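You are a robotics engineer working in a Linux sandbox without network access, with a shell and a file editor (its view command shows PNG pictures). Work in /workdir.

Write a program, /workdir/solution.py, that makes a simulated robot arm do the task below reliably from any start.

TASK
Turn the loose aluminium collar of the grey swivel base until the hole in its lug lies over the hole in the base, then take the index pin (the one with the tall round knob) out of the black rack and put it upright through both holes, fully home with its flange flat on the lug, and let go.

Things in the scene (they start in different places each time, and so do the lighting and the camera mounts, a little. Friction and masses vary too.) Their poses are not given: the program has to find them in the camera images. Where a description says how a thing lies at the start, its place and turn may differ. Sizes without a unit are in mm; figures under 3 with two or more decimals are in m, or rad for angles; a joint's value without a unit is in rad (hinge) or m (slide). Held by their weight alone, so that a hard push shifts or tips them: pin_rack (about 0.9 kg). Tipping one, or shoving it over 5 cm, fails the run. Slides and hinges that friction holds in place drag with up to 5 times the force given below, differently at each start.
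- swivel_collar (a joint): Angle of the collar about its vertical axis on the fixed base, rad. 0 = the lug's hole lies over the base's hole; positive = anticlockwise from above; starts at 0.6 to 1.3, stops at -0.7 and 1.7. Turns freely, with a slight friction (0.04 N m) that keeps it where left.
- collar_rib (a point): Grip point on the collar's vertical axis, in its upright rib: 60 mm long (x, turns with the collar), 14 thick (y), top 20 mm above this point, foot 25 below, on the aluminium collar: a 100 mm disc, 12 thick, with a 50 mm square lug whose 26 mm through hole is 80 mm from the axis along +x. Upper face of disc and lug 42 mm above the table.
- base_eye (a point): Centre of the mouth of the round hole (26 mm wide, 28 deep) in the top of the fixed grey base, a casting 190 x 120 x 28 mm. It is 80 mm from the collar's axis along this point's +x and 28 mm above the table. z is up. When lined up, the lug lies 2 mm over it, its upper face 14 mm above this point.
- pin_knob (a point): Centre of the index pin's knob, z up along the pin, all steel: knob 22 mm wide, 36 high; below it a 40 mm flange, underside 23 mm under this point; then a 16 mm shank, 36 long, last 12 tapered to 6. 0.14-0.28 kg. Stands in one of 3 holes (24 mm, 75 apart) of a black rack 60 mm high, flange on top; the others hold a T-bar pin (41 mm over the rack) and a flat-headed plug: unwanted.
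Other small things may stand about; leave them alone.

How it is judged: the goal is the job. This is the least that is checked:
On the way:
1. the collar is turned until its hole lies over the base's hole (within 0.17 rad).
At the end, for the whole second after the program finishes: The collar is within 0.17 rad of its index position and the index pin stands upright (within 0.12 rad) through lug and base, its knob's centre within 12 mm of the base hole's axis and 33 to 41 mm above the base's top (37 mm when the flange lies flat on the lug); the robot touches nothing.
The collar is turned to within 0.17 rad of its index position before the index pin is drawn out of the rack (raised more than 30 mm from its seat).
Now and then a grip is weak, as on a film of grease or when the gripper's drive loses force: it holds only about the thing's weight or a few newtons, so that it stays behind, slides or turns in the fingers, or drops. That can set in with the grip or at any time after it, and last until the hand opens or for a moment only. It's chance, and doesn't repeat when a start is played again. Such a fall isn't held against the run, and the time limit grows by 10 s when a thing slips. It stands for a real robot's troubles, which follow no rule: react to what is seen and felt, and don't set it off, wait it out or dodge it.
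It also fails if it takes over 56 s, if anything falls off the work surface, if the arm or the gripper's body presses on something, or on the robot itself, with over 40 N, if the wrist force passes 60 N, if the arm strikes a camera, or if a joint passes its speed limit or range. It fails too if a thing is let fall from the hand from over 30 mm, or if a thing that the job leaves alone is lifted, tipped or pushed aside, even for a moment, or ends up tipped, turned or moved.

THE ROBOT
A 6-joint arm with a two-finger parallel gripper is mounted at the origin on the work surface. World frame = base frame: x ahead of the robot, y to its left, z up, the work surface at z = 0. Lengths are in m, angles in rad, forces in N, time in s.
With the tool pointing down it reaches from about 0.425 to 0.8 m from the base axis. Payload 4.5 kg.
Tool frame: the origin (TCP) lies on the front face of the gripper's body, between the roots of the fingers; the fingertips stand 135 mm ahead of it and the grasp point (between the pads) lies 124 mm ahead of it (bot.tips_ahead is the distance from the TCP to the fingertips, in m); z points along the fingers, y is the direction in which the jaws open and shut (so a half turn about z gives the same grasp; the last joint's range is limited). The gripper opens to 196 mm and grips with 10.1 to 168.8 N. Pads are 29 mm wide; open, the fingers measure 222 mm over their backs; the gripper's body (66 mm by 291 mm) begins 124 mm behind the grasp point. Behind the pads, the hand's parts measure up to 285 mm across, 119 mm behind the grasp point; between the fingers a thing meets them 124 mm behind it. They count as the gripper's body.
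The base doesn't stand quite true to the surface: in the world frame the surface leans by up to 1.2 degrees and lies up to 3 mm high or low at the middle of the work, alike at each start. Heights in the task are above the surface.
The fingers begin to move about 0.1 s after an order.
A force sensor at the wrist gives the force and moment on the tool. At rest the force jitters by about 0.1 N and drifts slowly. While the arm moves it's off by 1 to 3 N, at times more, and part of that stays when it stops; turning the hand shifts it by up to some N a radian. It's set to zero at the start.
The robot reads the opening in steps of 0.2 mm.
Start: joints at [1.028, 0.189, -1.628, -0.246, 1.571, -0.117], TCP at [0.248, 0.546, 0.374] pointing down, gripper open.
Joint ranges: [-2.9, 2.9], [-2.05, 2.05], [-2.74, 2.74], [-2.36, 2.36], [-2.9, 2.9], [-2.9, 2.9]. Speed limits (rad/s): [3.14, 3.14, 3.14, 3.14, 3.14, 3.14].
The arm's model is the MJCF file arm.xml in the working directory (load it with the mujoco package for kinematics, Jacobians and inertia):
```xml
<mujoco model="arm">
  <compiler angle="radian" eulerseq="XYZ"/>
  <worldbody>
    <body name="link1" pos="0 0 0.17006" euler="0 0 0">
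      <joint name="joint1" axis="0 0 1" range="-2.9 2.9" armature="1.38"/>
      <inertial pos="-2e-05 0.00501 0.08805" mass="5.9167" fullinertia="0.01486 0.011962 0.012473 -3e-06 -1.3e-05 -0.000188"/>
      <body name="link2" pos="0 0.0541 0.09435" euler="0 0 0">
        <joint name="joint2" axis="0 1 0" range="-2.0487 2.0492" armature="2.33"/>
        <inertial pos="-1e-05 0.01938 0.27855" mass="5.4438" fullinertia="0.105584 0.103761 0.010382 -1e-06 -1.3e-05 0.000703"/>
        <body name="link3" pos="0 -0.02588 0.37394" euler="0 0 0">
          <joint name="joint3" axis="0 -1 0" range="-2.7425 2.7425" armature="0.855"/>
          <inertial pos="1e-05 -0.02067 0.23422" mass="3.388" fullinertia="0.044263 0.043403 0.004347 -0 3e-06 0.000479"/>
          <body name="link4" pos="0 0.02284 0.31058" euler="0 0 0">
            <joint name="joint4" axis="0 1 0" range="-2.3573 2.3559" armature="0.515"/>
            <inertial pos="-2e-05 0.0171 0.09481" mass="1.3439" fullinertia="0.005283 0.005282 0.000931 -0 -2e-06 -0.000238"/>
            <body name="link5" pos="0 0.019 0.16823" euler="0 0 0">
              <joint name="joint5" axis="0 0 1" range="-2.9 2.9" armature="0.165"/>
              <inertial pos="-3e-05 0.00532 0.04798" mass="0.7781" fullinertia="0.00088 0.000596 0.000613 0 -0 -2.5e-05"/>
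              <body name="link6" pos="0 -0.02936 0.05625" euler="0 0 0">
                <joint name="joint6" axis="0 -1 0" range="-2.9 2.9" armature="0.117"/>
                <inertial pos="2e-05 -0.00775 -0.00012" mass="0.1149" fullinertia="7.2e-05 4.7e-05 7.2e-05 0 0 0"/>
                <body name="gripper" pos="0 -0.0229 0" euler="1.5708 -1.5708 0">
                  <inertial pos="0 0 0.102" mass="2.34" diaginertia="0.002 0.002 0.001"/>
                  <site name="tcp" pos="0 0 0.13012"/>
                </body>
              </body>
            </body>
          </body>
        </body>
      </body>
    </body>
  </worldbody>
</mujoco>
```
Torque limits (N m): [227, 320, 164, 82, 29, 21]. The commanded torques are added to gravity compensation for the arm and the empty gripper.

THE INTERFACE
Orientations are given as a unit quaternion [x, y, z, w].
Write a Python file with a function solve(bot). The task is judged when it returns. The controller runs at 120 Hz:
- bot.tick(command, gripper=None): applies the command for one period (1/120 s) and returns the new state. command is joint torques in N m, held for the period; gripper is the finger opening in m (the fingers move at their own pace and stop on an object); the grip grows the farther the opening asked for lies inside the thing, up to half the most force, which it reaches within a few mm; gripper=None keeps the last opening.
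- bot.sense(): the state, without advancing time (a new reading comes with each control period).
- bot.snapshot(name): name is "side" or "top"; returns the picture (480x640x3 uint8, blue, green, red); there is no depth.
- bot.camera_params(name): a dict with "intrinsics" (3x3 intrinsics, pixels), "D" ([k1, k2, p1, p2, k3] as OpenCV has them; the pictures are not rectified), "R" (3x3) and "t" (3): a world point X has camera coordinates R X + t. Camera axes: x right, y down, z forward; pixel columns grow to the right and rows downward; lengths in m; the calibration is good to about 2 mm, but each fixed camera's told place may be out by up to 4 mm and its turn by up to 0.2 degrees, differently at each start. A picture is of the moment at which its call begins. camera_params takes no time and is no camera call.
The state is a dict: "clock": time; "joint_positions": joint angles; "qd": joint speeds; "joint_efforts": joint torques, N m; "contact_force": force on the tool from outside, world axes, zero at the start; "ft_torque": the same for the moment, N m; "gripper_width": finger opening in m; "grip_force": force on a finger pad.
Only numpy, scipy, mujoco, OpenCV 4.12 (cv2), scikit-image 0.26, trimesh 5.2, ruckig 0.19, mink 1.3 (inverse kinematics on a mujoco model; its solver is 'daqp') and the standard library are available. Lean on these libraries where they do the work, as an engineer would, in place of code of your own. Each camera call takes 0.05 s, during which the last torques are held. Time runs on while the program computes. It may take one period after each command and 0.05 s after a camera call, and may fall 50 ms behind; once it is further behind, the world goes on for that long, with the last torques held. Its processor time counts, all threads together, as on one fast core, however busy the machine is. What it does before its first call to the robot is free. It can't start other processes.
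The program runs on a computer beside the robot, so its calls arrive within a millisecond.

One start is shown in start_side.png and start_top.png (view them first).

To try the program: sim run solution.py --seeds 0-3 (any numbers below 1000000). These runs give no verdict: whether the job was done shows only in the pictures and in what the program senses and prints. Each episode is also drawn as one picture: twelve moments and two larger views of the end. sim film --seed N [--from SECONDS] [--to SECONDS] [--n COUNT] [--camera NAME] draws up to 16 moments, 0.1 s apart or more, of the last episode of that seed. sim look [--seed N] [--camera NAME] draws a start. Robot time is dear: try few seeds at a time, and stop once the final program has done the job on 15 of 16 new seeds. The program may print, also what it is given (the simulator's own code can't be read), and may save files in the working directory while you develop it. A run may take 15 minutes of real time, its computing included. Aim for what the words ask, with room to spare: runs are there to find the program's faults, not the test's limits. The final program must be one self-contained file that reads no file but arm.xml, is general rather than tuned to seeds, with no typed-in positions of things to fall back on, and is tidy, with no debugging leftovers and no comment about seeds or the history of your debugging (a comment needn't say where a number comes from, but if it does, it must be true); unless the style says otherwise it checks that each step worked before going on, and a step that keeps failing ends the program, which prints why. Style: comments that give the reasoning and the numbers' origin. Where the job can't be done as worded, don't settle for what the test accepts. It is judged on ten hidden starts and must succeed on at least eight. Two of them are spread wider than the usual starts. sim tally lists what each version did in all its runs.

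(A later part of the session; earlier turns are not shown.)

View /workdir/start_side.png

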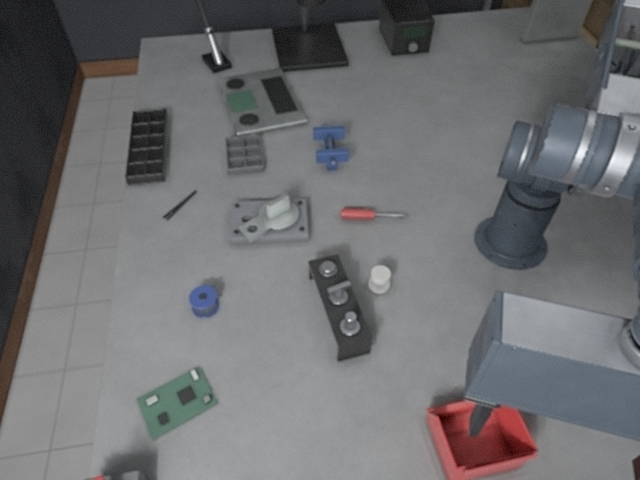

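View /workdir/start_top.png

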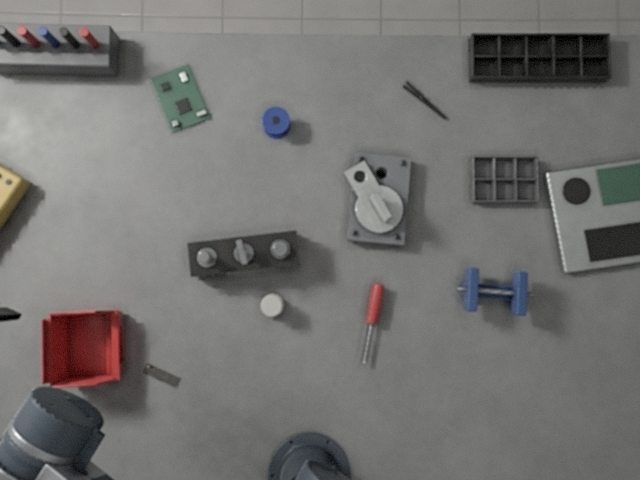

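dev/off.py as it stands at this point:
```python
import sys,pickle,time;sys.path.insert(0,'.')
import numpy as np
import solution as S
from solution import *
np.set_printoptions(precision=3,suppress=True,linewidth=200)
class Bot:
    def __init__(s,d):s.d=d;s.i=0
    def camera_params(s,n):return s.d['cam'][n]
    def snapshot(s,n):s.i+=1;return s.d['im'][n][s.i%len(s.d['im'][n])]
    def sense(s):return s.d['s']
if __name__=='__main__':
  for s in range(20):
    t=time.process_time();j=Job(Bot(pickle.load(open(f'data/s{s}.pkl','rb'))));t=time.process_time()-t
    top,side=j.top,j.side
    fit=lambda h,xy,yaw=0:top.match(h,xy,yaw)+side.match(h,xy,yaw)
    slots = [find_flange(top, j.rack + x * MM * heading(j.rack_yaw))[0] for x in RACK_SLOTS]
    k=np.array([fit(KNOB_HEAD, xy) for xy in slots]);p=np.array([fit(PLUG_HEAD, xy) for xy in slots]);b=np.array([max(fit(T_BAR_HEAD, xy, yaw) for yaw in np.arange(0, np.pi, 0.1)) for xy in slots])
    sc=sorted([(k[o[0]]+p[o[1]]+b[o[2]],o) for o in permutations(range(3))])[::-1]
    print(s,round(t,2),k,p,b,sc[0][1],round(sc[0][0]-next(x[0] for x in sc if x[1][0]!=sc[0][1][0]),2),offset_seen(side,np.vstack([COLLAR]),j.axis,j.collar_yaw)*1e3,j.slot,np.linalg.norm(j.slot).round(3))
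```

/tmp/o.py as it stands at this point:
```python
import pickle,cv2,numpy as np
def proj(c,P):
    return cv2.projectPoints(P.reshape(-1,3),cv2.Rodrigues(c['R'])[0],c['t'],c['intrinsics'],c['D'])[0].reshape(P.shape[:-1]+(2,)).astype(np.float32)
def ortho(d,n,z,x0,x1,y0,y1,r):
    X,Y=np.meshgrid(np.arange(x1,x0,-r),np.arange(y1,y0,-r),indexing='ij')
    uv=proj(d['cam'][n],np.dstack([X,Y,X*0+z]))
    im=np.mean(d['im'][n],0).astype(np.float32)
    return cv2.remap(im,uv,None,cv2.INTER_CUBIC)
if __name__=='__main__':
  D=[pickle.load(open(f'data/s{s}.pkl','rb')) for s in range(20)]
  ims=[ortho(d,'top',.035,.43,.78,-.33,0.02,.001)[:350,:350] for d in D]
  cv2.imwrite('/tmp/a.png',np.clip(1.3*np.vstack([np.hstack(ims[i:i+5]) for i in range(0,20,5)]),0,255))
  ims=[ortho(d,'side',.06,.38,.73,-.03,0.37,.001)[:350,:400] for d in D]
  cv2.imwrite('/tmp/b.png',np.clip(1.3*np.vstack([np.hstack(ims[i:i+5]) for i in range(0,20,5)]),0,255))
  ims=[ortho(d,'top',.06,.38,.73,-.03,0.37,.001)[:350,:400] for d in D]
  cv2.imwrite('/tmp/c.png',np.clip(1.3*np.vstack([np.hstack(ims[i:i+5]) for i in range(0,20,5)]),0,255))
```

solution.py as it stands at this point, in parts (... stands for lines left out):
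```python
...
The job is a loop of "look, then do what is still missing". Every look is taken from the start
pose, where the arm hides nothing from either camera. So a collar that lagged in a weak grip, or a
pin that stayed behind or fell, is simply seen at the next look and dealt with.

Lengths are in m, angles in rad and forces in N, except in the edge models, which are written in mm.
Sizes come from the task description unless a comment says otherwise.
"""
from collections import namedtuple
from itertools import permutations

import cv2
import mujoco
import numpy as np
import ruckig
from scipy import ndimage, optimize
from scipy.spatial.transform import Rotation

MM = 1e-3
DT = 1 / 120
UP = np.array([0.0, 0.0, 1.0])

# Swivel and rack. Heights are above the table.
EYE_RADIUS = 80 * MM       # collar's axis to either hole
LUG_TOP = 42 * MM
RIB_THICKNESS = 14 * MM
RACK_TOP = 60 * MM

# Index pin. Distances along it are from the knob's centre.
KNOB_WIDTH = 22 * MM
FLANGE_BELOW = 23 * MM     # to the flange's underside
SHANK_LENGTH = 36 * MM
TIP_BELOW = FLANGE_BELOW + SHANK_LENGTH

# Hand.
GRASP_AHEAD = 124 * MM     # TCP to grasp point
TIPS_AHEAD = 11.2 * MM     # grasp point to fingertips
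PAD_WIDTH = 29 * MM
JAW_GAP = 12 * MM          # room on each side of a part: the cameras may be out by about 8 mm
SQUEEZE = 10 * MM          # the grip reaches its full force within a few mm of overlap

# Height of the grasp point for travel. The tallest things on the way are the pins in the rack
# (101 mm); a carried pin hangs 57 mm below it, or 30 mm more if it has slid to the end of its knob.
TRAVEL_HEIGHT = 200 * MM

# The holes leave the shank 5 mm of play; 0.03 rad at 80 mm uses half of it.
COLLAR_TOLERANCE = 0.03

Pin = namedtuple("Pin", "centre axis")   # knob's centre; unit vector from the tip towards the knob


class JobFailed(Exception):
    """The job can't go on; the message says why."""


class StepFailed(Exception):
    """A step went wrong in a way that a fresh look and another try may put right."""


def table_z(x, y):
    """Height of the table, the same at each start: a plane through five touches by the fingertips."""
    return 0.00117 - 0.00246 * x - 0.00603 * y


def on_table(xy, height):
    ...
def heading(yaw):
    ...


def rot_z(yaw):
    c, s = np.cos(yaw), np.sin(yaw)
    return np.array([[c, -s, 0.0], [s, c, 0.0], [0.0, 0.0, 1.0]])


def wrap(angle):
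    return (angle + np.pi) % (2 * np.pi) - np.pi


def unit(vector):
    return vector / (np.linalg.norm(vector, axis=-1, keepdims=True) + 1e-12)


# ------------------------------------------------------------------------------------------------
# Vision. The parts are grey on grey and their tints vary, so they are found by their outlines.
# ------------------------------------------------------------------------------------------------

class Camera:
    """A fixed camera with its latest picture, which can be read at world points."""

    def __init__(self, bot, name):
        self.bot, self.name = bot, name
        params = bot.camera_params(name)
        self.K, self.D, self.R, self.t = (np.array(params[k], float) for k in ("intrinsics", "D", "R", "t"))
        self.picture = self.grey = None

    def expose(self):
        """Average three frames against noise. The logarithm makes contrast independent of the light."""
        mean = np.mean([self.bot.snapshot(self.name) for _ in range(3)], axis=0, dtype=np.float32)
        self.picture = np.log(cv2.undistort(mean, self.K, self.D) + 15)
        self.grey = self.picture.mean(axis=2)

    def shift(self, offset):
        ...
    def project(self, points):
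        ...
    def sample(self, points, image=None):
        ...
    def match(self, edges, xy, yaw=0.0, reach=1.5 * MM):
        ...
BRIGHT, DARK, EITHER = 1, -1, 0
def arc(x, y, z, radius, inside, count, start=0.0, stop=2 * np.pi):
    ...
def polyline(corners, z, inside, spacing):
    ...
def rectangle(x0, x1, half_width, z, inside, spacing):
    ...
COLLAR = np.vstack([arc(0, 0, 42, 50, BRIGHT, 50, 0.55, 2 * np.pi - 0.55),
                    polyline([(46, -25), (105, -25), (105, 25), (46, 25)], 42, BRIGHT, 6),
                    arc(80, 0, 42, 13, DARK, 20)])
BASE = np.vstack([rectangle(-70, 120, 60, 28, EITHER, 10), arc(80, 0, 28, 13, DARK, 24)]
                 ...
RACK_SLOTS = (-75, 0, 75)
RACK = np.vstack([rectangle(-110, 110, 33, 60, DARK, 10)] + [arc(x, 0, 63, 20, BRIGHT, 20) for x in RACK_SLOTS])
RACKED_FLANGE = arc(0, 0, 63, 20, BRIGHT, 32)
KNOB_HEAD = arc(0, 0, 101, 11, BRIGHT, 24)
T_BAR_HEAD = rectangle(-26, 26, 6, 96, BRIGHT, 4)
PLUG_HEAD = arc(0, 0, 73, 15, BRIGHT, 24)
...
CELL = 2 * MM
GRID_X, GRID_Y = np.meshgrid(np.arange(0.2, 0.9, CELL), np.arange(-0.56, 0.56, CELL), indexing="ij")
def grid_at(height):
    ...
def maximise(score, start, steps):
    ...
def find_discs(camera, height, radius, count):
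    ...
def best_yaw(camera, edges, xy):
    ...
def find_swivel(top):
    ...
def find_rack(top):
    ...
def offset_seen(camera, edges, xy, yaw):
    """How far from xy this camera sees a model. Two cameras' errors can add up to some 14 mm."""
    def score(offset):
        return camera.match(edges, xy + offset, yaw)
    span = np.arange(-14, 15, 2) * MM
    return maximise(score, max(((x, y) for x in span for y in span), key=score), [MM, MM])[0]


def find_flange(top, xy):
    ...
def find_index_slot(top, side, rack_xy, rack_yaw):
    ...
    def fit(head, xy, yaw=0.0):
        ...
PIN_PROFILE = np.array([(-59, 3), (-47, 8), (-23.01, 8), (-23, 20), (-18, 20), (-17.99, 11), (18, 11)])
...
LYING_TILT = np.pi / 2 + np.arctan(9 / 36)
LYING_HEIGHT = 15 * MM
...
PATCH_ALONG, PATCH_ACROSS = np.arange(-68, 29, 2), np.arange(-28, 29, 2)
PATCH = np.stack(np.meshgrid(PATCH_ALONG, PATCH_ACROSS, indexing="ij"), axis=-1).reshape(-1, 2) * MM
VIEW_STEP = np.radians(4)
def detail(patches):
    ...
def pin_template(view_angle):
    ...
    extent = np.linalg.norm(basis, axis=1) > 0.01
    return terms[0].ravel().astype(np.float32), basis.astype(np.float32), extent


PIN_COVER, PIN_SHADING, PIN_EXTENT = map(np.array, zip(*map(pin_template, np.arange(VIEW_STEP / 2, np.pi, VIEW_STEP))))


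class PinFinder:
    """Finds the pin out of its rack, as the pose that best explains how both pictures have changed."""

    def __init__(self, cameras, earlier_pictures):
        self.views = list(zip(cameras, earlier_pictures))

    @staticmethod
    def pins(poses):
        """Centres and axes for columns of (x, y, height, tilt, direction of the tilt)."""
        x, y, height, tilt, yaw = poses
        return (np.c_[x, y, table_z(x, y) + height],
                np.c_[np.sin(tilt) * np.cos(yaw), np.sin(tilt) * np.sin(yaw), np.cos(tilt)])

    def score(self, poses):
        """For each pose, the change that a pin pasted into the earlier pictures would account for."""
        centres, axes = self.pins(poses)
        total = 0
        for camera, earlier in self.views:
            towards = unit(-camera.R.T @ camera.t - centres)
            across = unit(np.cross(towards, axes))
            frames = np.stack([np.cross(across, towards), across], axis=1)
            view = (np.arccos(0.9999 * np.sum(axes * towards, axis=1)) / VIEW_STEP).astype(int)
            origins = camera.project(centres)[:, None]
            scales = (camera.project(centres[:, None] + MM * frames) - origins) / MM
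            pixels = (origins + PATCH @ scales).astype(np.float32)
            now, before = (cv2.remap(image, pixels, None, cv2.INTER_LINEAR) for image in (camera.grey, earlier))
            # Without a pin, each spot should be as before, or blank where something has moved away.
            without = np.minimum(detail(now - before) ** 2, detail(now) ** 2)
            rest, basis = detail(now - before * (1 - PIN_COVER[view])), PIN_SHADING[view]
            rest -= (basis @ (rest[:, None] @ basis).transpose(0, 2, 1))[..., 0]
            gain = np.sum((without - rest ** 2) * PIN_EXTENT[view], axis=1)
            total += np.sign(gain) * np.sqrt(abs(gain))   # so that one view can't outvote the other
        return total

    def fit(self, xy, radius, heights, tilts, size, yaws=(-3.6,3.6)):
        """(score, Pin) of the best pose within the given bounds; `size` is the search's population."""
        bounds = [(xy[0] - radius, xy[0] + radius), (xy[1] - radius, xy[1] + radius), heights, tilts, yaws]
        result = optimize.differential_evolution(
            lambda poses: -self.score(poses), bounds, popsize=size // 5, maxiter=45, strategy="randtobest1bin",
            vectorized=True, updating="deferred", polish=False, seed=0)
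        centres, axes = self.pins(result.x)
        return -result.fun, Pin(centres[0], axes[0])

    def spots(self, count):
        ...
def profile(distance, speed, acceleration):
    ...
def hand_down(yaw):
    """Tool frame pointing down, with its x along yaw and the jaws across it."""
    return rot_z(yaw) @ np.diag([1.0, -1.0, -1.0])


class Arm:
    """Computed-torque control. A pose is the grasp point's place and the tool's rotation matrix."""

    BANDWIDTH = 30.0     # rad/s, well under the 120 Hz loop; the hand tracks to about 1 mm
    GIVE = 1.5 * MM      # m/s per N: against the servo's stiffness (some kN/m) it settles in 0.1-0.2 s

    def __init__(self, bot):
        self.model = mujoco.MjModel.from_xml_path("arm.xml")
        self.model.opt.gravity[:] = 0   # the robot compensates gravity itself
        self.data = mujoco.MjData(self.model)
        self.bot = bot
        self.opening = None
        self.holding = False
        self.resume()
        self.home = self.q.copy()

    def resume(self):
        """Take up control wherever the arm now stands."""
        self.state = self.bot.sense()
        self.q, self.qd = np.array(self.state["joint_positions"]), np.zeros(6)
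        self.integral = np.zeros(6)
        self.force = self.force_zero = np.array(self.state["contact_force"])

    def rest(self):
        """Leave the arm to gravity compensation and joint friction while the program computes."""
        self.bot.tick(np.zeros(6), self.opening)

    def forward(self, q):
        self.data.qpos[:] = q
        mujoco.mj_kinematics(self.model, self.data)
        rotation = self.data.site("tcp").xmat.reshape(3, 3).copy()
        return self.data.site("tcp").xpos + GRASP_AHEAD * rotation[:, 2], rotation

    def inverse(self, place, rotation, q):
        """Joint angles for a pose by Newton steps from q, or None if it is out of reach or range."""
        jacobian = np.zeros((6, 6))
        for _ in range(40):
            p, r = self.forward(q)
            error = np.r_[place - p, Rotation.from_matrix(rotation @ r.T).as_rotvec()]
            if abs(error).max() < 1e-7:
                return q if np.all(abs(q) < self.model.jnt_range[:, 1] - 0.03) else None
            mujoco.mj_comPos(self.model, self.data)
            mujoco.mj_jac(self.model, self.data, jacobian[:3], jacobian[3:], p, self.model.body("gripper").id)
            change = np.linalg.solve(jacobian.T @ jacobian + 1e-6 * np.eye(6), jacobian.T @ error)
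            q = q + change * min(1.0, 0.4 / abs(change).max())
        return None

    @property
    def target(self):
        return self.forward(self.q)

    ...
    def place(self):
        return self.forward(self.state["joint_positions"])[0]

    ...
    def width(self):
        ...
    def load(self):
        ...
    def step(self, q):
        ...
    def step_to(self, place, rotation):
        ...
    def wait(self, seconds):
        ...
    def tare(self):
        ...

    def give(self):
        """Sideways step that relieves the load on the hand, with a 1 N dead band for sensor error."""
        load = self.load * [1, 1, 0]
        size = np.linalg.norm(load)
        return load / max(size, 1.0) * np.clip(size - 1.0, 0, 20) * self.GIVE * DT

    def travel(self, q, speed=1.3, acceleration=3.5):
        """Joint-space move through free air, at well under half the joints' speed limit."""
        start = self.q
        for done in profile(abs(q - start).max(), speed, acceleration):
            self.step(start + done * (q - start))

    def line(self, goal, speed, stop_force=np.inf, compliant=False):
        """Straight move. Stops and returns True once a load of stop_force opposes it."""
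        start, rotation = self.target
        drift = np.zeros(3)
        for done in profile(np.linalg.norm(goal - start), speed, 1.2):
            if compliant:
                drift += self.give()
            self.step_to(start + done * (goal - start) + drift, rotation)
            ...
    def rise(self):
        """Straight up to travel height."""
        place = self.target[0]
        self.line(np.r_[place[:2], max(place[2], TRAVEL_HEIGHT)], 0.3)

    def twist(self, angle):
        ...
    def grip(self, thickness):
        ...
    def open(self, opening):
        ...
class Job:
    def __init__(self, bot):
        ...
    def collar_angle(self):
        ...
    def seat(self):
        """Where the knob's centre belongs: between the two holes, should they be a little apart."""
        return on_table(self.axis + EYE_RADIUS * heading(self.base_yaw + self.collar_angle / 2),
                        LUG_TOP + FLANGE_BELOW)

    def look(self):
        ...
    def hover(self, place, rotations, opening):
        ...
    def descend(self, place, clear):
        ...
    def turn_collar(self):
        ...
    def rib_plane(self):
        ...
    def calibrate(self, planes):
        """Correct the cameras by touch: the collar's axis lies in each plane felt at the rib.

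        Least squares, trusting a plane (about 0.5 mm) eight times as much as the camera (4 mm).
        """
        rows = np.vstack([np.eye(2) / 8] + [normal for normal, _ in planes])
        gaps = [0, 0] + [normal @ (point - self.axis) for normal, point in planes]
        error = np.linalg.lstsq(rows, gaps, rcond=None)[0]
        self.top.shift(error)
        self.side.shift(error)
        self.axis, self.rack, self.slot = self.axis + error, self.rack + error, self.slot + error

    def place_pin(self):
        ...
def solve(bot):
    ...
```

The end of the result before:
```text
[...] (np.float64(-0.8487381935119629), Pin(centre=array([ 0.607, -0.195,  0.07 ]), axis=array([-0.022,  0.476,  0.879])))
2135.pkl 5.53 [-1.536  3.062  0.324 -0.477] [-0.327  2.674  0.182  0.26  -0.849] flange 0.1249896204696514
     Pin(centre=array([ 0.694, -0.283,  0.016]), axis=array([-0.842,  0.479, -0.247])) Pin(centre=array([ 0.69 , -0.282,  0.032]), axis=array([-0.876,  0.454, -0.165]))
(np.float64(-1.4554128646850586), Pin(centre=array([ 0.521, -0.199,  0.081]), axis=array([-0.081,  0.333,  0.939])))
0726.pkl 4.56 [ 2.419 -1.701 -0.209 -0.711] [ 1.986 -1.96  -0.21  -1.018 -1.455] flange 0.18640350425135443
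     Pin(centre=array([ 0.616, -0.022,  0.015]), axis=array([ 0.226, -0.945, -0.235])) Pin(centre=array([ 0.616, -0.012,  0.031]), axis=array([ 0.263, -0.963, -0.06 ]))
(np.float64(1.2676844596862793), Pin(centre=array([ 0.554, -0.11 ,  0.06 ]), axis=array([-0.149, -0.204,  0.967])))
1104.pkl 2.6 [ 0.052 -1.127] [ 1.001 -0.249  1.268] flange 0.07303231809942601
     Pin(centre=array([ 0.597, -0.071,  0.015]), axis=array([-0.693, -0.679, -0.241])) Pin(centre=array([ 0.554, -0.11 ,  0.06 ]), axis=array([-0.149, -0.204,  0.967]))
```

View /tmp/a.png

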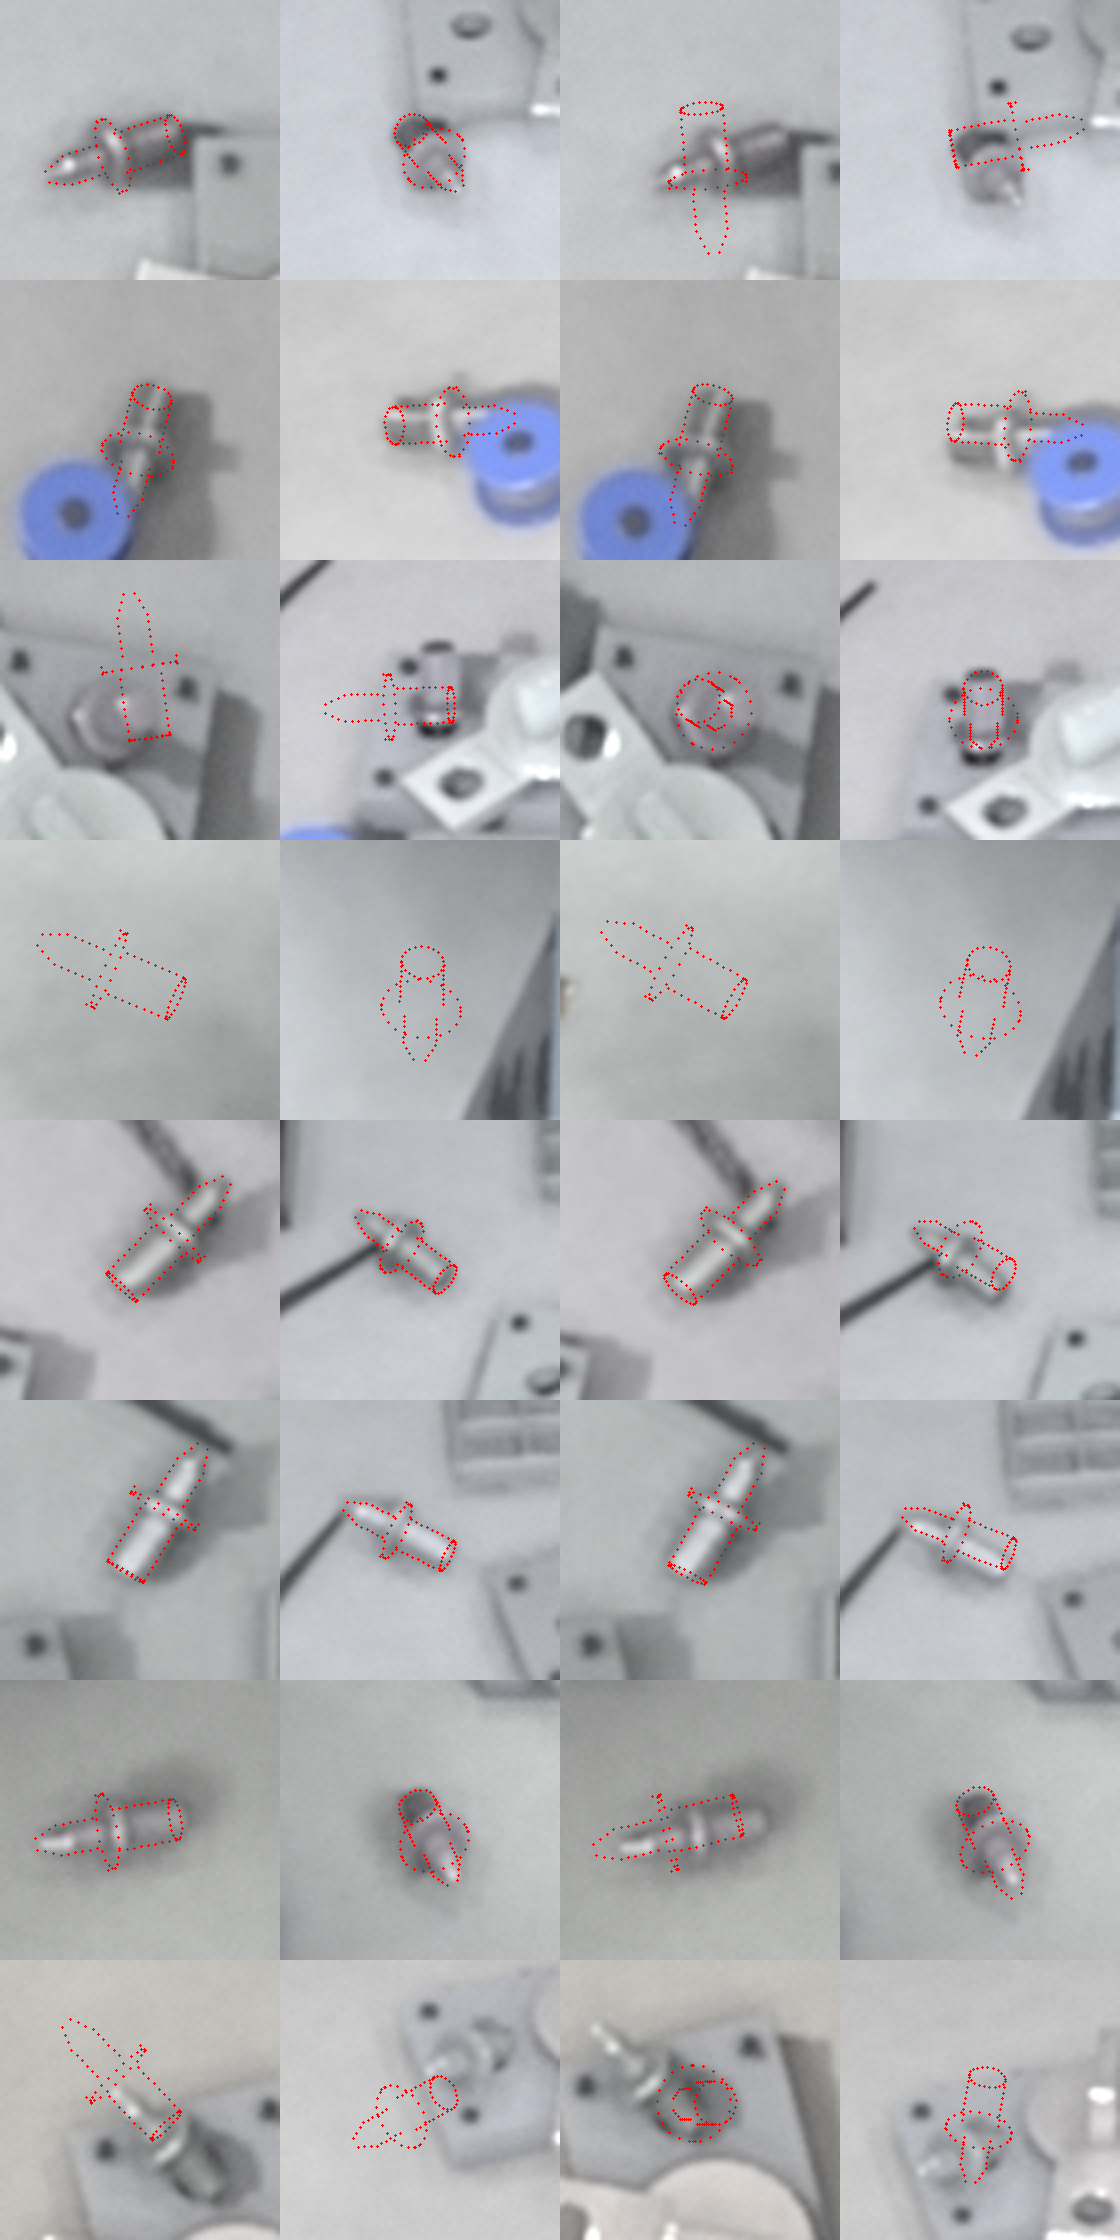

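```bash
cd /workdir; cat > /tmp/edit.py <<'EOF'
s=open('solution.py').read()
def rep(a,b):
    global s
    assert s.count(a)==1,(a,s.count(a)); s=s.replace(a,b)
def between(a,b,new):
    global s
    i=s.index(a);j=s.index(b,i) if b else len(s); s=s[:i]+new+s[j:]
rep("from collections import namedtuple\nfrom itertools import permutations","from collections import Counter, namedtuple\nfrom itertools import permutations, product")
rep("from scipy.spatial.transform","from scipy.interpolate import CubicSpline\nfrom scipy.spatial.transform")
between("# Swivel and rack.","class JobFailed",'''# Swivel and rack. Heights are above the table.
EYE_RADIUS = 80 * MM       # collar's axis to either hole
BASE_TOP, LUG_TOP, RIB_TOP = 28 * MM, 42 * MM, 87 * MM
RIB_THICKNESS = 14 * MM
RACK_TOP, RACKED_PIN_TOP = 60 * MM, 101 * MM

# Index pin. Distances along it are from the knob's centre.
KNOB_WIDTH = 22 * MM
KNOB_END = 18 * MM         # to the knob's top, and as far the other way to the flange
FLANGE_BELOW = 23 * MM     # to the flange's underside
TIP_BELOW = 59 * MM

# Hand.
GRASP_AHEAD = 124 * MM     # TCP to grasp point
TIPS_AHEAD = 11 * MM       # grasp point to fingertips
PAD_WIDTH = 29 * MM
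FINGER_THICKNESS = 13 * MM
SQUEEZE = 10 * MM          # the grip reaches its full 84 N within a few mm of overlap
FIRM_GRIP = 40.0           # half of that; less means that the drive has lost force

# Height of the grasp point for travel. The tallest things on the way are the pins in the rack
# (101 mm); a carried pin hangs 57 mm below it, or 30 mm more if it has slid to the end of its knob.
TRAVEL_HEIGHT = 195 * MM

# The shank passes holes up to 10 mm apart, which is 0.125 rad of the collar. It is set to a quarter
# of that, and set again later only if a falling pin has knocked it most of the way.
COLLAR_SET, COLLAR_USABLE = 0.03, 0.08

TRIES = 4                  # of a step; the time limit has no room for more
TIME_LIMIT = 56.0

Pose = namedtuple("Pose", "place rotation")
Pin = namedtuple("Pin", "centre tilt yaw")   # knob's centre; the knob leans by tilt towards yaw


''')
rep('''def wrap(angle)''','''def rot_y(tilt):
    c, s = np.cos(tilt), np.sin(tilt)
    return np.array([[c, 0.0, s], [0.0, 1.0, 0.0], [-s, 0.0, c]])


def wrap(angle)''')
rep("self.picture = self.grey = None","self.grey = None")
rep('''        self.picture = np.log(cv2.undistort(mean, self.K, self.D) + 15)
        self.grey = self.picture.mean(axis=2)''','''        self.grey = np.log(cv2.undistort(mean.mean(axis=2), self.K, self.D) + 15)''')
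between("class PinFinder:","    def score(",'''class PinFinder:
    """Finds the pin out of its rack, as the pose that best explains how both pictures have changed.

    Scores seen in trials: over 2 for a pin's true pose, under 0.5 where there is no pin.
    """

    LIKELY, CERTAIN = 0.8, 2.0

    def __init__(self, cameras, earlier_pictures):
        self.views = list(zip(cameras, earlier_pictures))

''')
rep('''        """For each pose, the change that a pin pasted into the earlier pictures would account for."""
        centres, axes = self.pins(poses)
''','''        """How much of the change a pin would account for, for columns of (x, y, height, tilt, yaw)."""
        x, y, height, tilt, yaw = poses
        centres = np.c_[x, y, table_z(x, y) + height]
        axes = np.c_[np.sin(tilt) * np.cos(yaw), np.sin(tilt) * np.sin(yaw), np.cos(tilt)]
''')
between("    def fit(self, xy, radius","    def spots",'''    def fit(self, xy, radius, heights, tilts, population, rounds=40):
        """(score, Pin) of the best pose within the given bounds, by a global search."""
        bounds = [(xy[0] - radius, xy[0] + radius), (xy[1] - radius, xy[1] + radius), heights, tilts, (-3.6, 3.6)]
        result = optimize.differential_evolution(
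            lambda poses: -self.score(poses), bounds, popsize=population // 5, maxiter=rounds,
            strategy="randtobest1bin", vectorized=True, updating="deferred", polish=False, seed=0)
        x, y, height, tilt, yaw = result.x
        return -result.fun, Pin(on_table((x, y), height), tilt, yaw)

    def seated(self, xy):
        """Upright with the flange flat on the lug, within the shank's play."""
        return self.fit(xy, 6 * MM, [LUG_TOP + FLANGE_BELOW] * 2, (0, 0), 15, 12)

    def leaning(self, xy):
        """Stuck part of the way into the lug's hole."""
        return self.fit(xy, 25 * MM, (60 * MM, 95 * MM), (0, 0.7), 60)

    def on_the_table(self, xy):
        return self.fit(xy, 35 * MM, [LYING_HEIGHT] * 2, [LYING_TILT] * 2, 60)

    def on_a_fixture(self, xy):
        """Lying on the swivel or the rack, or propped against one."""
        return self.fit(xy, 35 * MM, (LYING_HEIGHT, RACK_TOP + LYING_HEIGHT), (1.2, 2.3), 120)

''')
# arm
rep("        self.holding = False\n","")
rep('''        return self.data.site("tcp").xpos + GRASP_AHEAD * rotation[:, 2], rotation''','''        return Pose(self.data.site("tcp").xpos + GRASP_AHEAD * rotation[:, 2], rotation)''')
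rep('''or None if it is out of reach or range."""''','''or None if the arm can't take it."""''')
rep('''                return q if np.all(abs(q) < self.model.jnt_range[:, 1] - 0.03) else None''','''                return q if self.allowed(q) else None''')
rep('''    @property
    def target(self):''','''    def allowed(self, q):
        """In range, clear of the wrist's singularity, and with joint 4 off the table and the base."""
        self.forward(q)
        x, y, z = self.data.body("link4").xpos
        return (np.all(abs(q) < self.model.jnt_range[:, 1] - 0.03) and np.sin(q[4]) > 0.25
                and np.hypot(x, y) > 0.15 and z > 0.15)

    def route(self, start, end):
        """Spline of joint angles between two sets of them, or None if there is no way.

        The hand turns as it would in a plain joint move, but the grasp point keeps to an arc round
        the base, since in a plain joint move it would sag as the hand tilts.
        """
        ends = [(np.hypot(x, y), np.arctan2(y, x), z) for x, y, z in (self.forward(q).place for q in (start, end))]
        points = []
        for q, (radius, azimuth, z) in zip(np.linspace(start, end, 9), np.linspace(*ends, 9)):
            points.append(self.inverse(np.r_[radius * heading(azimuth), z], self.forward(q).rotation, q))
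            if points[-1] is None:
                return None
        return CubicSpline(np.linspace(0, 1, 9), points)

    @property
    def target(self):''')
rep('self.forward(self.state["joint_positions"])[0]','self.forward(self.state["joint_positions"]).place')
between("    def travel(","    def line(",'''    def travel(self, q, speed=1.3, acceleration=3.5):
        """Move through free air. The limits are the fastest joint's; 1.3 rad/s is 40 % of its most."""
        route = self.route(self.q, q)
        if route is None:
            raise JobFailed("the hand's path leaves the arm's reach")
        for done in profile(abs(route(np.linspace(0, 1, 17), 1)).max(), speed, acceleration):
            self.step(route(done))

''')
rep("        place = self.target[0]\n        self.line(np.r_","        place = self.target.place\n        self.line(np.r_")
between('''# ------------------------------------------------------------------------------------------------
# The job''',None,open('dev/job.txt').read())
open('solution.py','w').write(s)
EOF
cat > dev/job.txt <<'E'
# ------------------------------------------------------------------------------------------------
# Planning how to take the pin and where to put it
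# ------------------------------------------------------------------------------------------------

# A grasp is the hand's pose in the pin's frame (z along the pin, y level, x downwards if it lies),
# with the thickness that the jaws will meet and their opening beforehand.
Grasp = namedtuple("Grasp", "offset rotation thickness opening")
# One pick and put: the hand's poses, and the joint angles above each.
Transfer = namedtuple("Transfer", "grasp pick above_pick put above_put")

HALF_TURNS = (np.eye(3), rot_z(np.pi))


def knob_grasps(leans):
    """Grasps across the knob, the hand leaning off the pin's axis by each of the given angles.

    The pads keep 5 mm from the flange (7 mm when leaning, where the pin's place is less certain).
    They may grip up to 7.5 mm off centre, which keeps their corners off the table at a lying pin.
    """
    for lean, off_centre, half_turn in product(leans, (0, 4 * MM, 7.5 * MM), HALF_TURNS):
        pad_reach = TIPS_AHEAD * abs(np.cos(lean)) + (PAD_WIDTH / 2 + 2 * MM) * np.sin(lean)
        yield Grasp(np.array([-off_centre, 0, pad_reach + 5 * MM - KNOB_END]),
                    rot_y(-lean) @ hand_down(0) @ half_turn, KNOB_WIDTH, KNOB_WIDTH + 20 * MM)


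def end_grasps():
    """From end to end, for a pin that lies with its side too close to a wall for a finger."""
    length = KNOB_END + TIP_BELOW
    for half_turn in HALF_TURNS:
        yield Grasp(np.array([-10 * MM, 0, KNOB_END - length / 2]),
                    rot_y(-np.pi / 2) @ hand_down(np.pi / 2) @ half_turn, length, length + 14 * MM)


def hand_pose(pin, grasp):
    frame = rot_z(pin.yaw) @ rot_y(pin.tilt)
    return Pose(pin.centre + frame @ grasp.offset, frame @ grasp.rotation)


def box_points(xs, ys, zs):
    return np.array(list(product(xs, ys, zs)))


# The gripper's body (66 x 291 mm) from 119 mm behind the grasp point to the wrist's flange.
BODY_POINTS = box_points(np.linspace(-33, 33, 5), np.linspace(-146, 146, 21), np.linspace(-119, -250, 8)) * MM
CLUTTER_HEIGHT = 65 * MM   # allowed for the small things that stand about; judged from the pictures


def finger_points(opening):
    inner, outer = opening / 2, opening / 2 + FINGER_THICKNESS
    return box_points(np.linspace(-0.5, 0.5, 4) * PAD_WIDTH, (-outer, -inner, inner, outer),
                      np.linspace(TIPS_AHEAD, -119 * MM, 14))


class Scene:
    """Where the swivel and the rack stand."""

    def __init__(self, top, side):
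        self.axis, self.base_yaw, self.collar_yaw = find_swivel(top)
        self.rack, self.rack_yaw = find_rack(top)
        # The side camera is made to agree with the top one: first at the rack, to tell the pins
        # apart, and then halfway between rack and swivel, where a pin may fall.
        side.shift(-offset_seen(side, RACK, self.rack, self.rack_yaw))
        self.slot = find_index_slot(top, side, self.rack, self.rack_yaw)
        side.shift(-offset_seen(side, BASE, self.axis, self.base_yaw) / 2)

    def shift(self, offset):
        self.axis, self.rack, self.slot = self.axis + offset, self.rack + offset, self.slot + offset

    @property
    def collar_angle(self):
        return wrap(self.collar_yaw - self.base_yaw)

    @property
    def seat(self):
        """Where the knob's centre belongs: between the two holes, should they be a little apart."""
        return on_table(self.axis + EYE_RADIUS * heading(self.base_yaw + self.collar_angle / 2),
                        LUG_TOP + FLANGE_BELOW)

    def relief(self, xy, margin):
        """Height of the fixtures at points xy, each taken as wider by `margin` all round."""
        def inside(centre, yaw, x0, x1, half_width):
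            x, y = ((xy - centre) @ rot_z(yaw)[:2, :2]).T
            return (x > x0 * MM - margin) & (x < x1 * MM + margin) & (abs(y) < half_width * MM + margin)

        def within(centre, radius):
            return np.linalg.norm(xy - centre, axis=-1) < radius * MM + margin

        slots = [self.rack + x * MM * heading(self.rack_yaw) for x in RACK_SLOTS]
        return np.max([BASE_TOP * inside(self.axis, self.base_yaw, -70, 120, 60),
                       LUG_TOP * (within(self.axis, 50) | inside(self.axis, self.collar_yaw, 0, 105, 25)),
                       RIB_TOP * inside(self.axis, self.collar_yaw, -30, 30, 7),
                       RACK_TOP * inside(self.rack, self.rack_yaw, -110, 110, 33),
                       *(RACKED_PIN_TOP * within(slot, 27) for slot in slots
                         if np.linalg.norm(slot - self.slot) > 40 * MM)], axis=0)

    def has_room(self, pose, opening):
        """Whether the open hand can come straight down to a pose without touching anything known."""
        fingers, body = (pose.place + points @ pose.rotation.T for points in (finger_points(opening), BODY_POINTS))
        finger_floor = self.relief(fingers[:, :2], 1.5 * MM) + 2 * MM
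        body_floor = np.maximum(self.relief(body[:, :2], 12 * MM) + 8 * MM, CLUTTER_HEIGHT)
        return all(np.all(points[:, 2] - table_z(points[:, 0], points[:, 1]) > floor)
                   for points, floor in ((fingers, finger_floor), (body, body_floor)))


class Planner:
    # A lying pin is 104 degrees from upright. Leaning the hand about 68 degrees off its axis shares
    # that out so that the body stays 100 mm up when taking it, and 80 mm up when putting it in.
    LEANS = np.radians([68, 60, 74])
    YAWS = np.radians(np.arange(0, 360, 15))

    def __init__(self, arm, scene):
        self.arm, self.scene = arm, scene

    def above(self, pose, opening):
        """Joint angles at travel height over a pose, if the hand can go down to it from there."""
        if not self.scene.has_room(pose, opening):
            return None
        x, y, _ = pose.place
        azimuth = np.arctan2(y, x)
        spin = wrap(azimuth - np.arctan2(pose.rotation[0, 1], -pose.rotation[1, 1]))
        guess = np.r_[azimuth, self.arm.home[1:5], spin]
        q = self.arm.inverse(np.array([x, y, TRAVEL_HEIGHT]), pose.rotation, guess)
        return q if q is not None and self.arm.inverse(*pose, q) is not None else None

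    def transfers(self, pin, grasps, goals):
        """The ways to bring the pin to a goal: by grasp in the order given, least turning first."""
        for grasp in grasps:
            pick = hand_pose(pin, grasp)
            above_pick = self.above(pick, grasp.opening)
            if above_pick is None or self.arm.route(self.arm.home, above_pick) is None:
                continue
            puts = [(hand_pose(goal, grasp), goal) for goal in goals]
            for put, goal in sorted(puts, key=lambda p: -np.trace(p[0].rotation.T @ pick.rotation)):
                above_put = self.above(put, grasp.opening)
                if above_put is not None and self.arm.route(above_pick, above_put) is not None:
                    yield Transfer(grasp, pick, above_pick, put, above_put), goal

    def insertion(self, pin):
        """A transfer from where the pin is into the holes, or None."""
        leans = [pin.tilt] if pin.tilt < self.LEANS[0] else self.LEANS
        seats = [Pin(self.scene.seat, 0.0, pin.yaw + yaw) for yaw in self.YAWS]
        return next((transfer for transfer, _ in self.transfers(pin, knob_grasps(leans), seats)), None)

    def plan(self, pin, top):
        """(laying down, insertion). The first is None unless the pin lies too awkwardly for one go."""
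        insertion = self.insertion(pin)
        if insertion:
            return None, insertion
        grasps = [*knob_grasps(pin.tilt + np.radians([0, -15, 15])), *end_grasps()]
        spot = on_table(clearest_spot(top), LYING_HEIGHT)
        for laying, laid in self.transfers(pin, grasps, [Pin(spot, LYING_TILT, yaw) for yaw in self.YAWS[::2]]):
            insertion = self.insertion(laid)
            if insertion and self.arm.route(laying.above_put, insertion.above_pick) is not None:
                return laying, insertion
        raise JobFailed("the hand can't get at the pin where it lies")


def clearest_spot(top):
    """The place well within reach that is farthest from any edge in the top picture."""
    plan = cv2.GaussianBlur(top.sample(grid_at(0)), (0, 0), 1.5)
    blank = np.hypot(*np.gradient(plan)) < 0.015   # the table's own mottle is fainter than this
    radius = np.hypot(GRID_X, GRID_Y)
    room = ndimage.distance_transform_edt(blank) * ((radius > 0.5) & (radius < 0.7) & (abs(GRID_Y) < 0.35))
    return GRID_X.flat[room.argmax()], GRID_Y.flat[room.argmax()]


# ------------------------------------------------------------------------------------------------
# The job
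# ------------------------------------------------------------------------------------------------

class Job:
    def __init__(self, bot):
        self.arm = Arm(bot)
        self.cameras = self.top, self.side = Camera(bot, "top"), Camera(bot, "side")
        for camera in self.cameras:
            camera.expose()
        self.scene = Scene(self.top, self.side)
        self.planner = Planner(self.arm, self.scene)
        self.note_racked_pin()
        self.felt_home = False   # the flange was felt to land at the lug's height
        self.done = False

    def run(self):
        tries = Counter()
        while not self.done:
            if abs(self.scene.collar_angle) > (COLLAR_SET if self.racked else COLLAR_USABLE):
                step, name = self.turn_collar, "lining up the collar"
            else:
                step, name = self.fit_pin, "putting the pin in"
            if tries[name] == TRIES:
                raise JobFailed(f"{name} has failed {TRIES} times")
            tries[name] += 1
            try:
                step()
            except StepFailed as trouble:
                print(f"{self.arm.state['clock']:.1f} s, {name}: {trouble}")
                self.arm.open(max(self.arm.opening, self.arm.width + 20 * MM))
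            self.arm.rise()
            if self.felt_home and self.arm.state["clock"] > TIME_LIMIT - 5:
                return   # a last look takes 3 to 4 s, and nothing could be mended after it
            self.look()

    def look(self):
        """From the start pose, see how the collar stands and where the pin is."""
        arm, scene = self.arm, self.scene
        arm.opening = 40 * MM   # always the same, so that the hand's shadow is too
        arm.travel(arm.home)
        arm.wait(0.1)
        arm.rest()
        for camera in self.cameras:
            camera.expose()
        coarse = best_yaw(self.top, COLLAR, scene.axis)[1]
        (scene.collar_yaw,), _ = maximise(lambda p: self.top.match(COLLAR, scene.axis, p[0]), [coarse], [0.02])
        xy, score = find_flange(self.top, scene.slot)
        if score > 0.42:   # in sample pictures a flange scores 0.55 or more, an empty slot under 0.3
            scene.slot = xy
            self.note_racked_pin()
        else:
            self.racked = False
            self.find_loose_pin()

    def note_racked_pin(self):
        # The pin is round, so its yaw is free: this one has the jaws across the lug, clear of the rib.
        self.pin = Pin(on_table(self.scene.slot, RACK_TOP + FLANGE_BELOW), 0.0, self.scene.base_yaw)
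        self.racked = True
        self.pictures_racked = [camera.grey for camera in self.cameras]

    def find_loose_pin(self):
        finder, scene = PinFinder(self.cameras, self.pictures_racked), self.scene
        seated, _ = finder.seated(scene.seat)
        if self.felt_home and seated > finder.LIKELY:
            self.done = True
            return
        self.felt_home = False
        fits = [finder.leaning(scene.seat)]
        for xy in finder.spots(4):
            if max(seated, *(score for score, _ in fits)) > finder.CERTAIN:
                break
            if np.linalg.norm(xy - scene.slot) < 25 * MM:
                continue   # the emptied slot
            fits.append(finder.on_the_table(xy))
            if scene.relief(xy, 10 * MM) > 0:
                fits.append(finder.on_a_fixture(xy))
        score, self.pin = max(fits, key=lambda fit: fit[0])
        # The freer fits always gain a little on noise, so "seated" has to come within 15 % only.
        if seated > max(finder.LIKELY, 0.85 * score) and abs(scene.collar_angle) < 0.125:
            self.done = True
        elif score < finder.LIKELY:
            raise JobFailed("the pin has left the rack and is not to be seen")

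    def take(self, above, pose, thickness, opening):
        """Go to a part and grip it. The last 40 mm, alongside the part, are slow and guarded."""
        arm = self.arm
        arm.opening = opening
        arm.travel(above)
        arm.open(opening)
        arm.line(pose.place + 40 * MM * UP, 0.3)
        arm.tare()
        if arm.line(pose.place, 0.05, stop_force=7.0):
            arm.rise()
            raise StepFailed("the fingers met something on the way down")
        arm.grip(thickness)
        self.check_held(thickness)
        if arm.state["grip_force"] < FIRM_GRIP:
            raise StepFailed("the grip is weak")

    def check_held(self, thickness):
        # The pads sink about 1 mm into a part; without one they shut by the whole SQUEEZE.
        if abs(self.arm.width - thickness) > 4 * MM:
            raise StepFailed(f"the jaws are at {self.arm.width / MM:.0f} mm, not on a part of {thickness / MM:.0f} mm")

    def turn_collar(self):
        """Grip the top 30 mm of the rib and turn it to the base's yaw."""
        arm, scene = self.arm, self.scene
        angle = scene.collar_angle
        opening = RIB_THICKNESS + 30 * MM   # the camera, not yet corrected, may be out by 10 mm
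        place = on_table(scene.axis, RIB_TOP - 30 * MM + TIPS_AHEAD)
        # Of the two like grasps, take the one that has the last joint nearer its middle at half way.
        azimuth = np.arctan2(place[1], place[0])
        yaw = min(scene.collar_yaw, scene.collar_yaw + np.pi, key=lambda a: abs(wrap(a - angle / 2 - azimuth)))
        pose = Pose(place, hand_down(yaw))
        above = self.planner.above(pose, opening)
        if above is None:
            raise JobFailed("the collar is out of reach")
        arm.resume()
        self.take(above, pose, RIB_THICKNESS, opening)
        planes = self.rib_plane()
        arm.twist(-angle)
        planes += self.rib_plane()
        arm.open(opening)
        self.calibrate(planes)

    def rib_plane(self):
        """[(normal, point)] of the plane between the pads if they lie flat on the rib, else []."""
        arm = self.arm
        if abs(arm.width - RIB_THICKNESS) < 1.5 * MM and arm.state["grip_force"] > FIRM_GRIP:
            return [(arm.target.rotation[:2, 1], arm.place[:2])]
        return []

    def calibrate(self, planes):
        """Correct the cameras by touch: the collar's axis lies in each plane felt at the rib.

        Least squares, trusting a plane (about 0.5 mm) eight times as much as the camera (4 mm).
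        """
        rows = np.vstack([np.eye(2) / 8] + [normal for normal, _ in planes])
        gaps = [0, 0] + [normal @ (point - self.scene.axis) for normal, point in planes]
        error = np.linalg.lstsq(rows, gaps, rcond=None)[0]
        for thing in (*self.cameras, self.scene):
            thing.shift(error)

    def fit_pin(self):
        laying, insertion = self.planner.plan(self.pin, self.top)
        self.arm.resume()
        if laying:
            self.fetch(laying)
            self.lay_down(laying)
        self.fetch(insertion)
        self.insert(insertion)

    def fetch(self, transfer):
        """Take the pin and carry it to above where it is to go."""
        arm, grasp = self.arm, transfer.grasp
        self.take(transfer.above_pick, transfer.pick, grasp.thickness, grasp.opening)
        gripped_at = arm.target.place
        arm.line(gripped_at + 40 * MM * UP, 0.08, compliant=True)   # the shank is 36 mm long
        self.check_held(grasp.thickness)
        if arm.state["grip_force"] < FIRM_GRIP:
            arm.line(gripped_at, 0.04, stop_force=7.0, compliant=True)
            raise StepFailed("the grip has weakened, so the pin was put back")
        arm.rise()
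        self.check_held(grasp.thickness)
        # Gently (about 0.3 m/s), since a pin that is lost flies on at the hand's speed. Turning a
        # lying pin upright takes large wrist moves, which need not be as slow.
        swing = abs(transfer.above_put - transfer.above_pick)
        arm.travel(transfer.above_put, np.clip(0.5 * swing.max() / (swing[0] + 0.01), 0.5, 1.2), 2.0)
        self.check_held(grasp.thickness)

    def lay_down(self, transfer):
        arm, place = self.arm, transfer.put.place
        arm.line(place + 20 * MM * UP, 0.25)
        arm.tare()
        arm.line(place - 5 * MM * UP, 0.025, stop_force=5.0)
        self.check_held(transfer.grasp.thickness)
        arm.open(transfer.grasp.opening)
        arm.rise()

    def insert(self, transfer):
        """Lower the pin until its flange lands, and let go.

        The height at which it stops tells what happened: 0 is home, 36 mm or more is the tip on
        the lug, and between them the shank is in the hole (the pin has slid in the fingers, or is
        stuck, which the next look will show). After a miss the hand tries beside the hole, mostly
        across the jaws, the way in which the pin can swing in them.
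        """
        arm, (home, rotation) = self.arm, transfer.put
        along_jaws = rotation[:, 1]
        across_jaws = np.cross(along_jaws, UP)
        for across, along in np.array([(0, 0), (12, 0), (-12, 0), (0, 12), (0, -12), (24, 0), (-24, 0)]) * MM:
            # From 70 mm up the tip clears the lug even if the pin has slid to the end of its knob.
            arm.line(home + across * across_jaws + along * along_jaws + 70 * MM * UP, 0.2)
            arm.tare()
            # The second, slower push lets the taper steer the hand if it has met the hole's rim.
            for speed, force in ((0.035, 7.0), (0.012, 12.0)):
                landed = arm.line(np.r_[arm.target.place[:2], home[2] - 5 * MM], speed, force, compliant=True)
                if arm.place[2] - home[2] < 3 * MM:
                    break
            self.check_held(KNOB_WIDTH)
            height = arm.place[2] - home[2]
            if height < 28 * MM:
                self.felt_home = landed and abs(height) < 3 * MM
                arm.open(transfer.grasp.opening)
                return
            arm.line(np.r_[arm.target.place[:2], home[2] + 70 * MM], 0.15)
        raise JobFailed("the pin's tip does not find the hole")


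def solve(bot):
    try:
        Job(bot).run()
        print("Done: the collar is lined up and the pin is home.")
    except JobFailed as reason:
        print(f"Stopped: {reason}.")
E
cp solution.py dev/v0.py; python /tmp/edit.py
cat > dev/pl.py <<'E'
import sys;sys.path.insert(0,'dev')
from off import *
from collections import Counter
rng=np.random.default_rng(0);C=Counter()
for s in range(20):
    j=Job(Bot(pickle.load(open(f'data/s{s}.pkl','rb'))));sc=j.scene
    sc.collar_yaw=sc.base_yaw
    t=time.process_time();l,i=j.planner.plan(j.pin,j.top);t=time.process_time()-t
    print(s,'flange %.2f'%find_flange(j.top,sc.slot)[1],l,round(t,3),i.above_pick,i.above_put,i.grasp.offset,np.array(clearest_spot(j.top)))
    o=''
    for k in range(12):
        xy=sc.slot+(sc.seat[:2]-sc.slot)*rng.uniform(.1,1.1)+rng.normal(0,.04,2);yaw=rng.uniform(-3.14,3.14)
        pts=np.array([xy+a*heading(yaw) for a in(.01,-.02,-.05)])
        if sc.relief(pts,.017).max()>0: continue
        t=time.process_time()
        try: l,i=j.planner.plan(Pin(on_table(xy,LYING_HEIGHT),LYING_TILT,yaw),j.top);r='direct' if not l else 'end' if l.grasp.thickness>.05 else 'lay'
        except JobFailed: r='fail'
        C[r]+=1;o+=f' {r}:{time.process_time()-t:.2f}'+(f'(r={np.hypot(*xy):.2f})' if r=='fail' else '')
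    print('    ',o)
print(C)
E
OMP_NUM_THREADS=1 python dev/pl.py
```

```text
0 flange 0.78 None 0.012 [ 0.429  0.122 -1.895 -0.447  1.571  0.818] [-0.338  0.23  -1.762 -0.422  1.571  0.051] [ 0.     0.    -0.002] [0.63  0.138]
      lay:0.12 fail:0.06(r=0.49) direct:0.01 direct:0.02 direct:0.02
1 flange 0.78 None 0.011 [ 0.351 -0.064 -2.088 -0.454  1.571 -0.008] [-0.218  0.418 -1.497 -0.344  1.571 -0.576] [ 0.     0.    -0.002] [0.608 0.154]
      direct:0.02 direct:0.06 direct:0.02 lay:0.11 lay:0.12 lay:0.13 direct:0.01 fail:0.06(r=0.75)
2 flange 0.78 None 0.01 [ 0.23   0.397 -1.529 -0.355  1.571  0.556] [-0.337  0.24  -1.749 -0.419  1.571 -0.011] [ 0.     0.    -0.002] [0.436 0.246]
      fail:0.06(r=0.62) direct:0.06 direct:0.03
3 flange 0.79 None 0.011 [ 0.368 -0.046 -2.072 -0.455  1.571  0.296] [-0.453  0.228 -1.765 -0.422  1.571 -0.525] [ 0.     0.    -0.002] [0.594 0.05 ]
      direct:0.02 direct:0.02 direct:0.02 end:0.14
4 flange 0.77 None 0.01 [ 0.388  0.299 -1.67  -0.398  1.571  0.725] [-0.459  0.297 -1.673 -0.399  1.571 -0.122] [ 0.     0.    -0.002] [0.6   0.002]
      lay:0.13 lay:0.13 direct:0.05 direct:0.08 fail:0.05(r=0.55) direct:0.04 direct:0.04
5 flange 0.78 None 0.011 [ 0.388  0.02  -2.007 -0.456  1.571  0.561] [-0.239  0.422 -1.49  -0.342  1.571 -0.065] [ 0.     0.    -0.002] [0.624 0.162]
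      direct:0.06 direct:0.02 lay:0.08 end:0.10 direct:0.04 direct:0.02 direct:0.02
6 flange 0.76 None 0.011 [ 0.438  0.258 -1.726 -0.413  1.571  0.536] [-0.461  0.148 -1.864 -0.442  1.571 -0.363] [ 0.     0.    -0.002] [0.536 0.026]
      direct:0.01 direct:0.02 direct:0.01 direct:0.01 end:0.07 direct:0.01 direct:0.02 direct:0.02 lay:0.12
7 flange 0.78 None 0.01 [ 0.136 -0.055 -2.08  -0.455  1.571  0.353] [-0.333  0.456 -1.438 -0.323  1.571 -0.117] [ 0.     0.    -0.002] [0.652 0.06 ]
      direct:0.02 direct:0.06 direct:0.02 fail:0.05(r=0.58) direct:0.02
8 flange 0.79 None 0.01 [ 0.219  0.242 -1.746 -0.418  1.571 -0.006] [-0.409  0.302 -1.665 -0.397  1.571 -0.634] [ 0.     0.    -0.002] [0.43  0.256]
      lay:0.14 direct:0.06 lay:0.12 direct:0.08
9 flange 0.74 None 0.011 [ 0.456  0.475 -1.409 -0.313  1.571  0.236] [-0.3    0.143 -1.871 -0.443  1.571 -0.52 ] [ 0.     0.    -0.002] [0.408 0.29 ]
      direct:0.02 direct:0.02 direct:0.02 lay:0.08 direct:0.01 direct:0.02 direct:0.01
10 flange 0.72 None 0.011 [ 0.207  0.537 -1.309 -0.275  1.571  0.491] [-0.426  0.428 -1.482 -0.339  1.571 -0.142] [ 0.     0.    -0.002] [0.438 0.242]
      lay:0.13 direct:0.02 direct:0.07 direct:0.02 direct:0.02 lay:0.11
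11 flange 0.75 None 0.011 [ 0.718  0.124 -1.893 -0.446  1.571  1.101] [-0.554  0.095 -1.926 -0.451  1.571 -0.171] [ 0.     0.    -0.002] [0.612 0.338]
      direct:0.02 lay:0.12 direct:0.02 direct:0.02 lay:0.12 lay:0.13 direct:0.02 direct:0.02 lay:0.20
12 flange 0.81 None 0.011 [ 0.359  0.09  -1.932 -0.451  1.571  0.615] [-0.422  0.5   -1.368 -0.298  1.571 -0.166] [ 0.     0.    -0.002] [0.554 0.048]
      direct:0.02 lay:0.08 direct:0.02 direct:0.02 direct:0.03 direct:0.02 direct:0.02
13 flange 0.79 None 0.007 [ 0.277 -0.014 -2.041 -0.457  1.571  0.467] [-0.411  0.46  -1.431 -0.321  1.571 -0.222] [ 0.     0.    -0.002] [0.59  0.036]
      direct:0.02 direct:0.01 direct:0.01 direct:0.04 direct:0.01
14 flange 0.79 None 0.007 [ 0.07  -0.24  -2.229 -0.419  1.571 -0.218] [-0.201  0.44  -1.464 -0.333  1.571 -0.49 ] [ 0.     0.    -0.002] [0.62  0.168]
      direct:0.03 direct:0.01 direct:0.02 direct:0.02
15 flange 0.79 None 0.006 [ 0.052  0.166 -1.844 -0.438  1.571  0.415] [-0.283  0.158 -1.853 -0.44   1.571  0.08 ] [ 0.     0.    -0.002] [ 0.458 -0.288]
      end:0.06
16 flange 0.76 None 0.008 [ 0.203  0.399 -1.526 -0.354  1.571  0.33 ] [-0.488  0.218 -1.778 -0.425  1.571 -0.361] [ 0.     0.    -0.002] [0.526 0.   ]
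      direct:0.01 direct:0.01 direct:0.01 direct:0.01 direct:0.04 direct:0.01 direct:0.04 direct:0.02 lay:0.05
17 flange 0.70 None 0.007 [ 0.322  0.335 -1.62  -0.384  1.571  0.423] [-0.573  0.157 -1.855 -0.44   1.571 -0.471] [ 0.     0.    -0.002] [ 0.686 -0.118]
      direct:0.01 direct:0.01 direct:0.01
18 flange 0.78 None 0.007 [ 0.104  0.086 -1.936 -0.452  1.571  0.439] [-0.295  0.325 -1.633 -0.388  1.571  0.04 ] [ 0.     0.    -0.002] [0.686 0.132]
      direct:0.02 lay:0.10
19 flange 0.76 None 0.007 [ 0.46   0.216 -1.781 -0.426  1.571  0.813] [-0.57   0.108 -1.912 -0.449  1.571 -0.218] [ 0.     0.    -0.002] [ 0.632 -0.042]
      lay:0.05 lay:0.06 fail:0.04(r=0.52) direct:0.01 direct:0.01 direct:0.01 direct:0.01
Counter({'direct': 80, 'lay': 22, 'fail': 6, 'end': 4})
```

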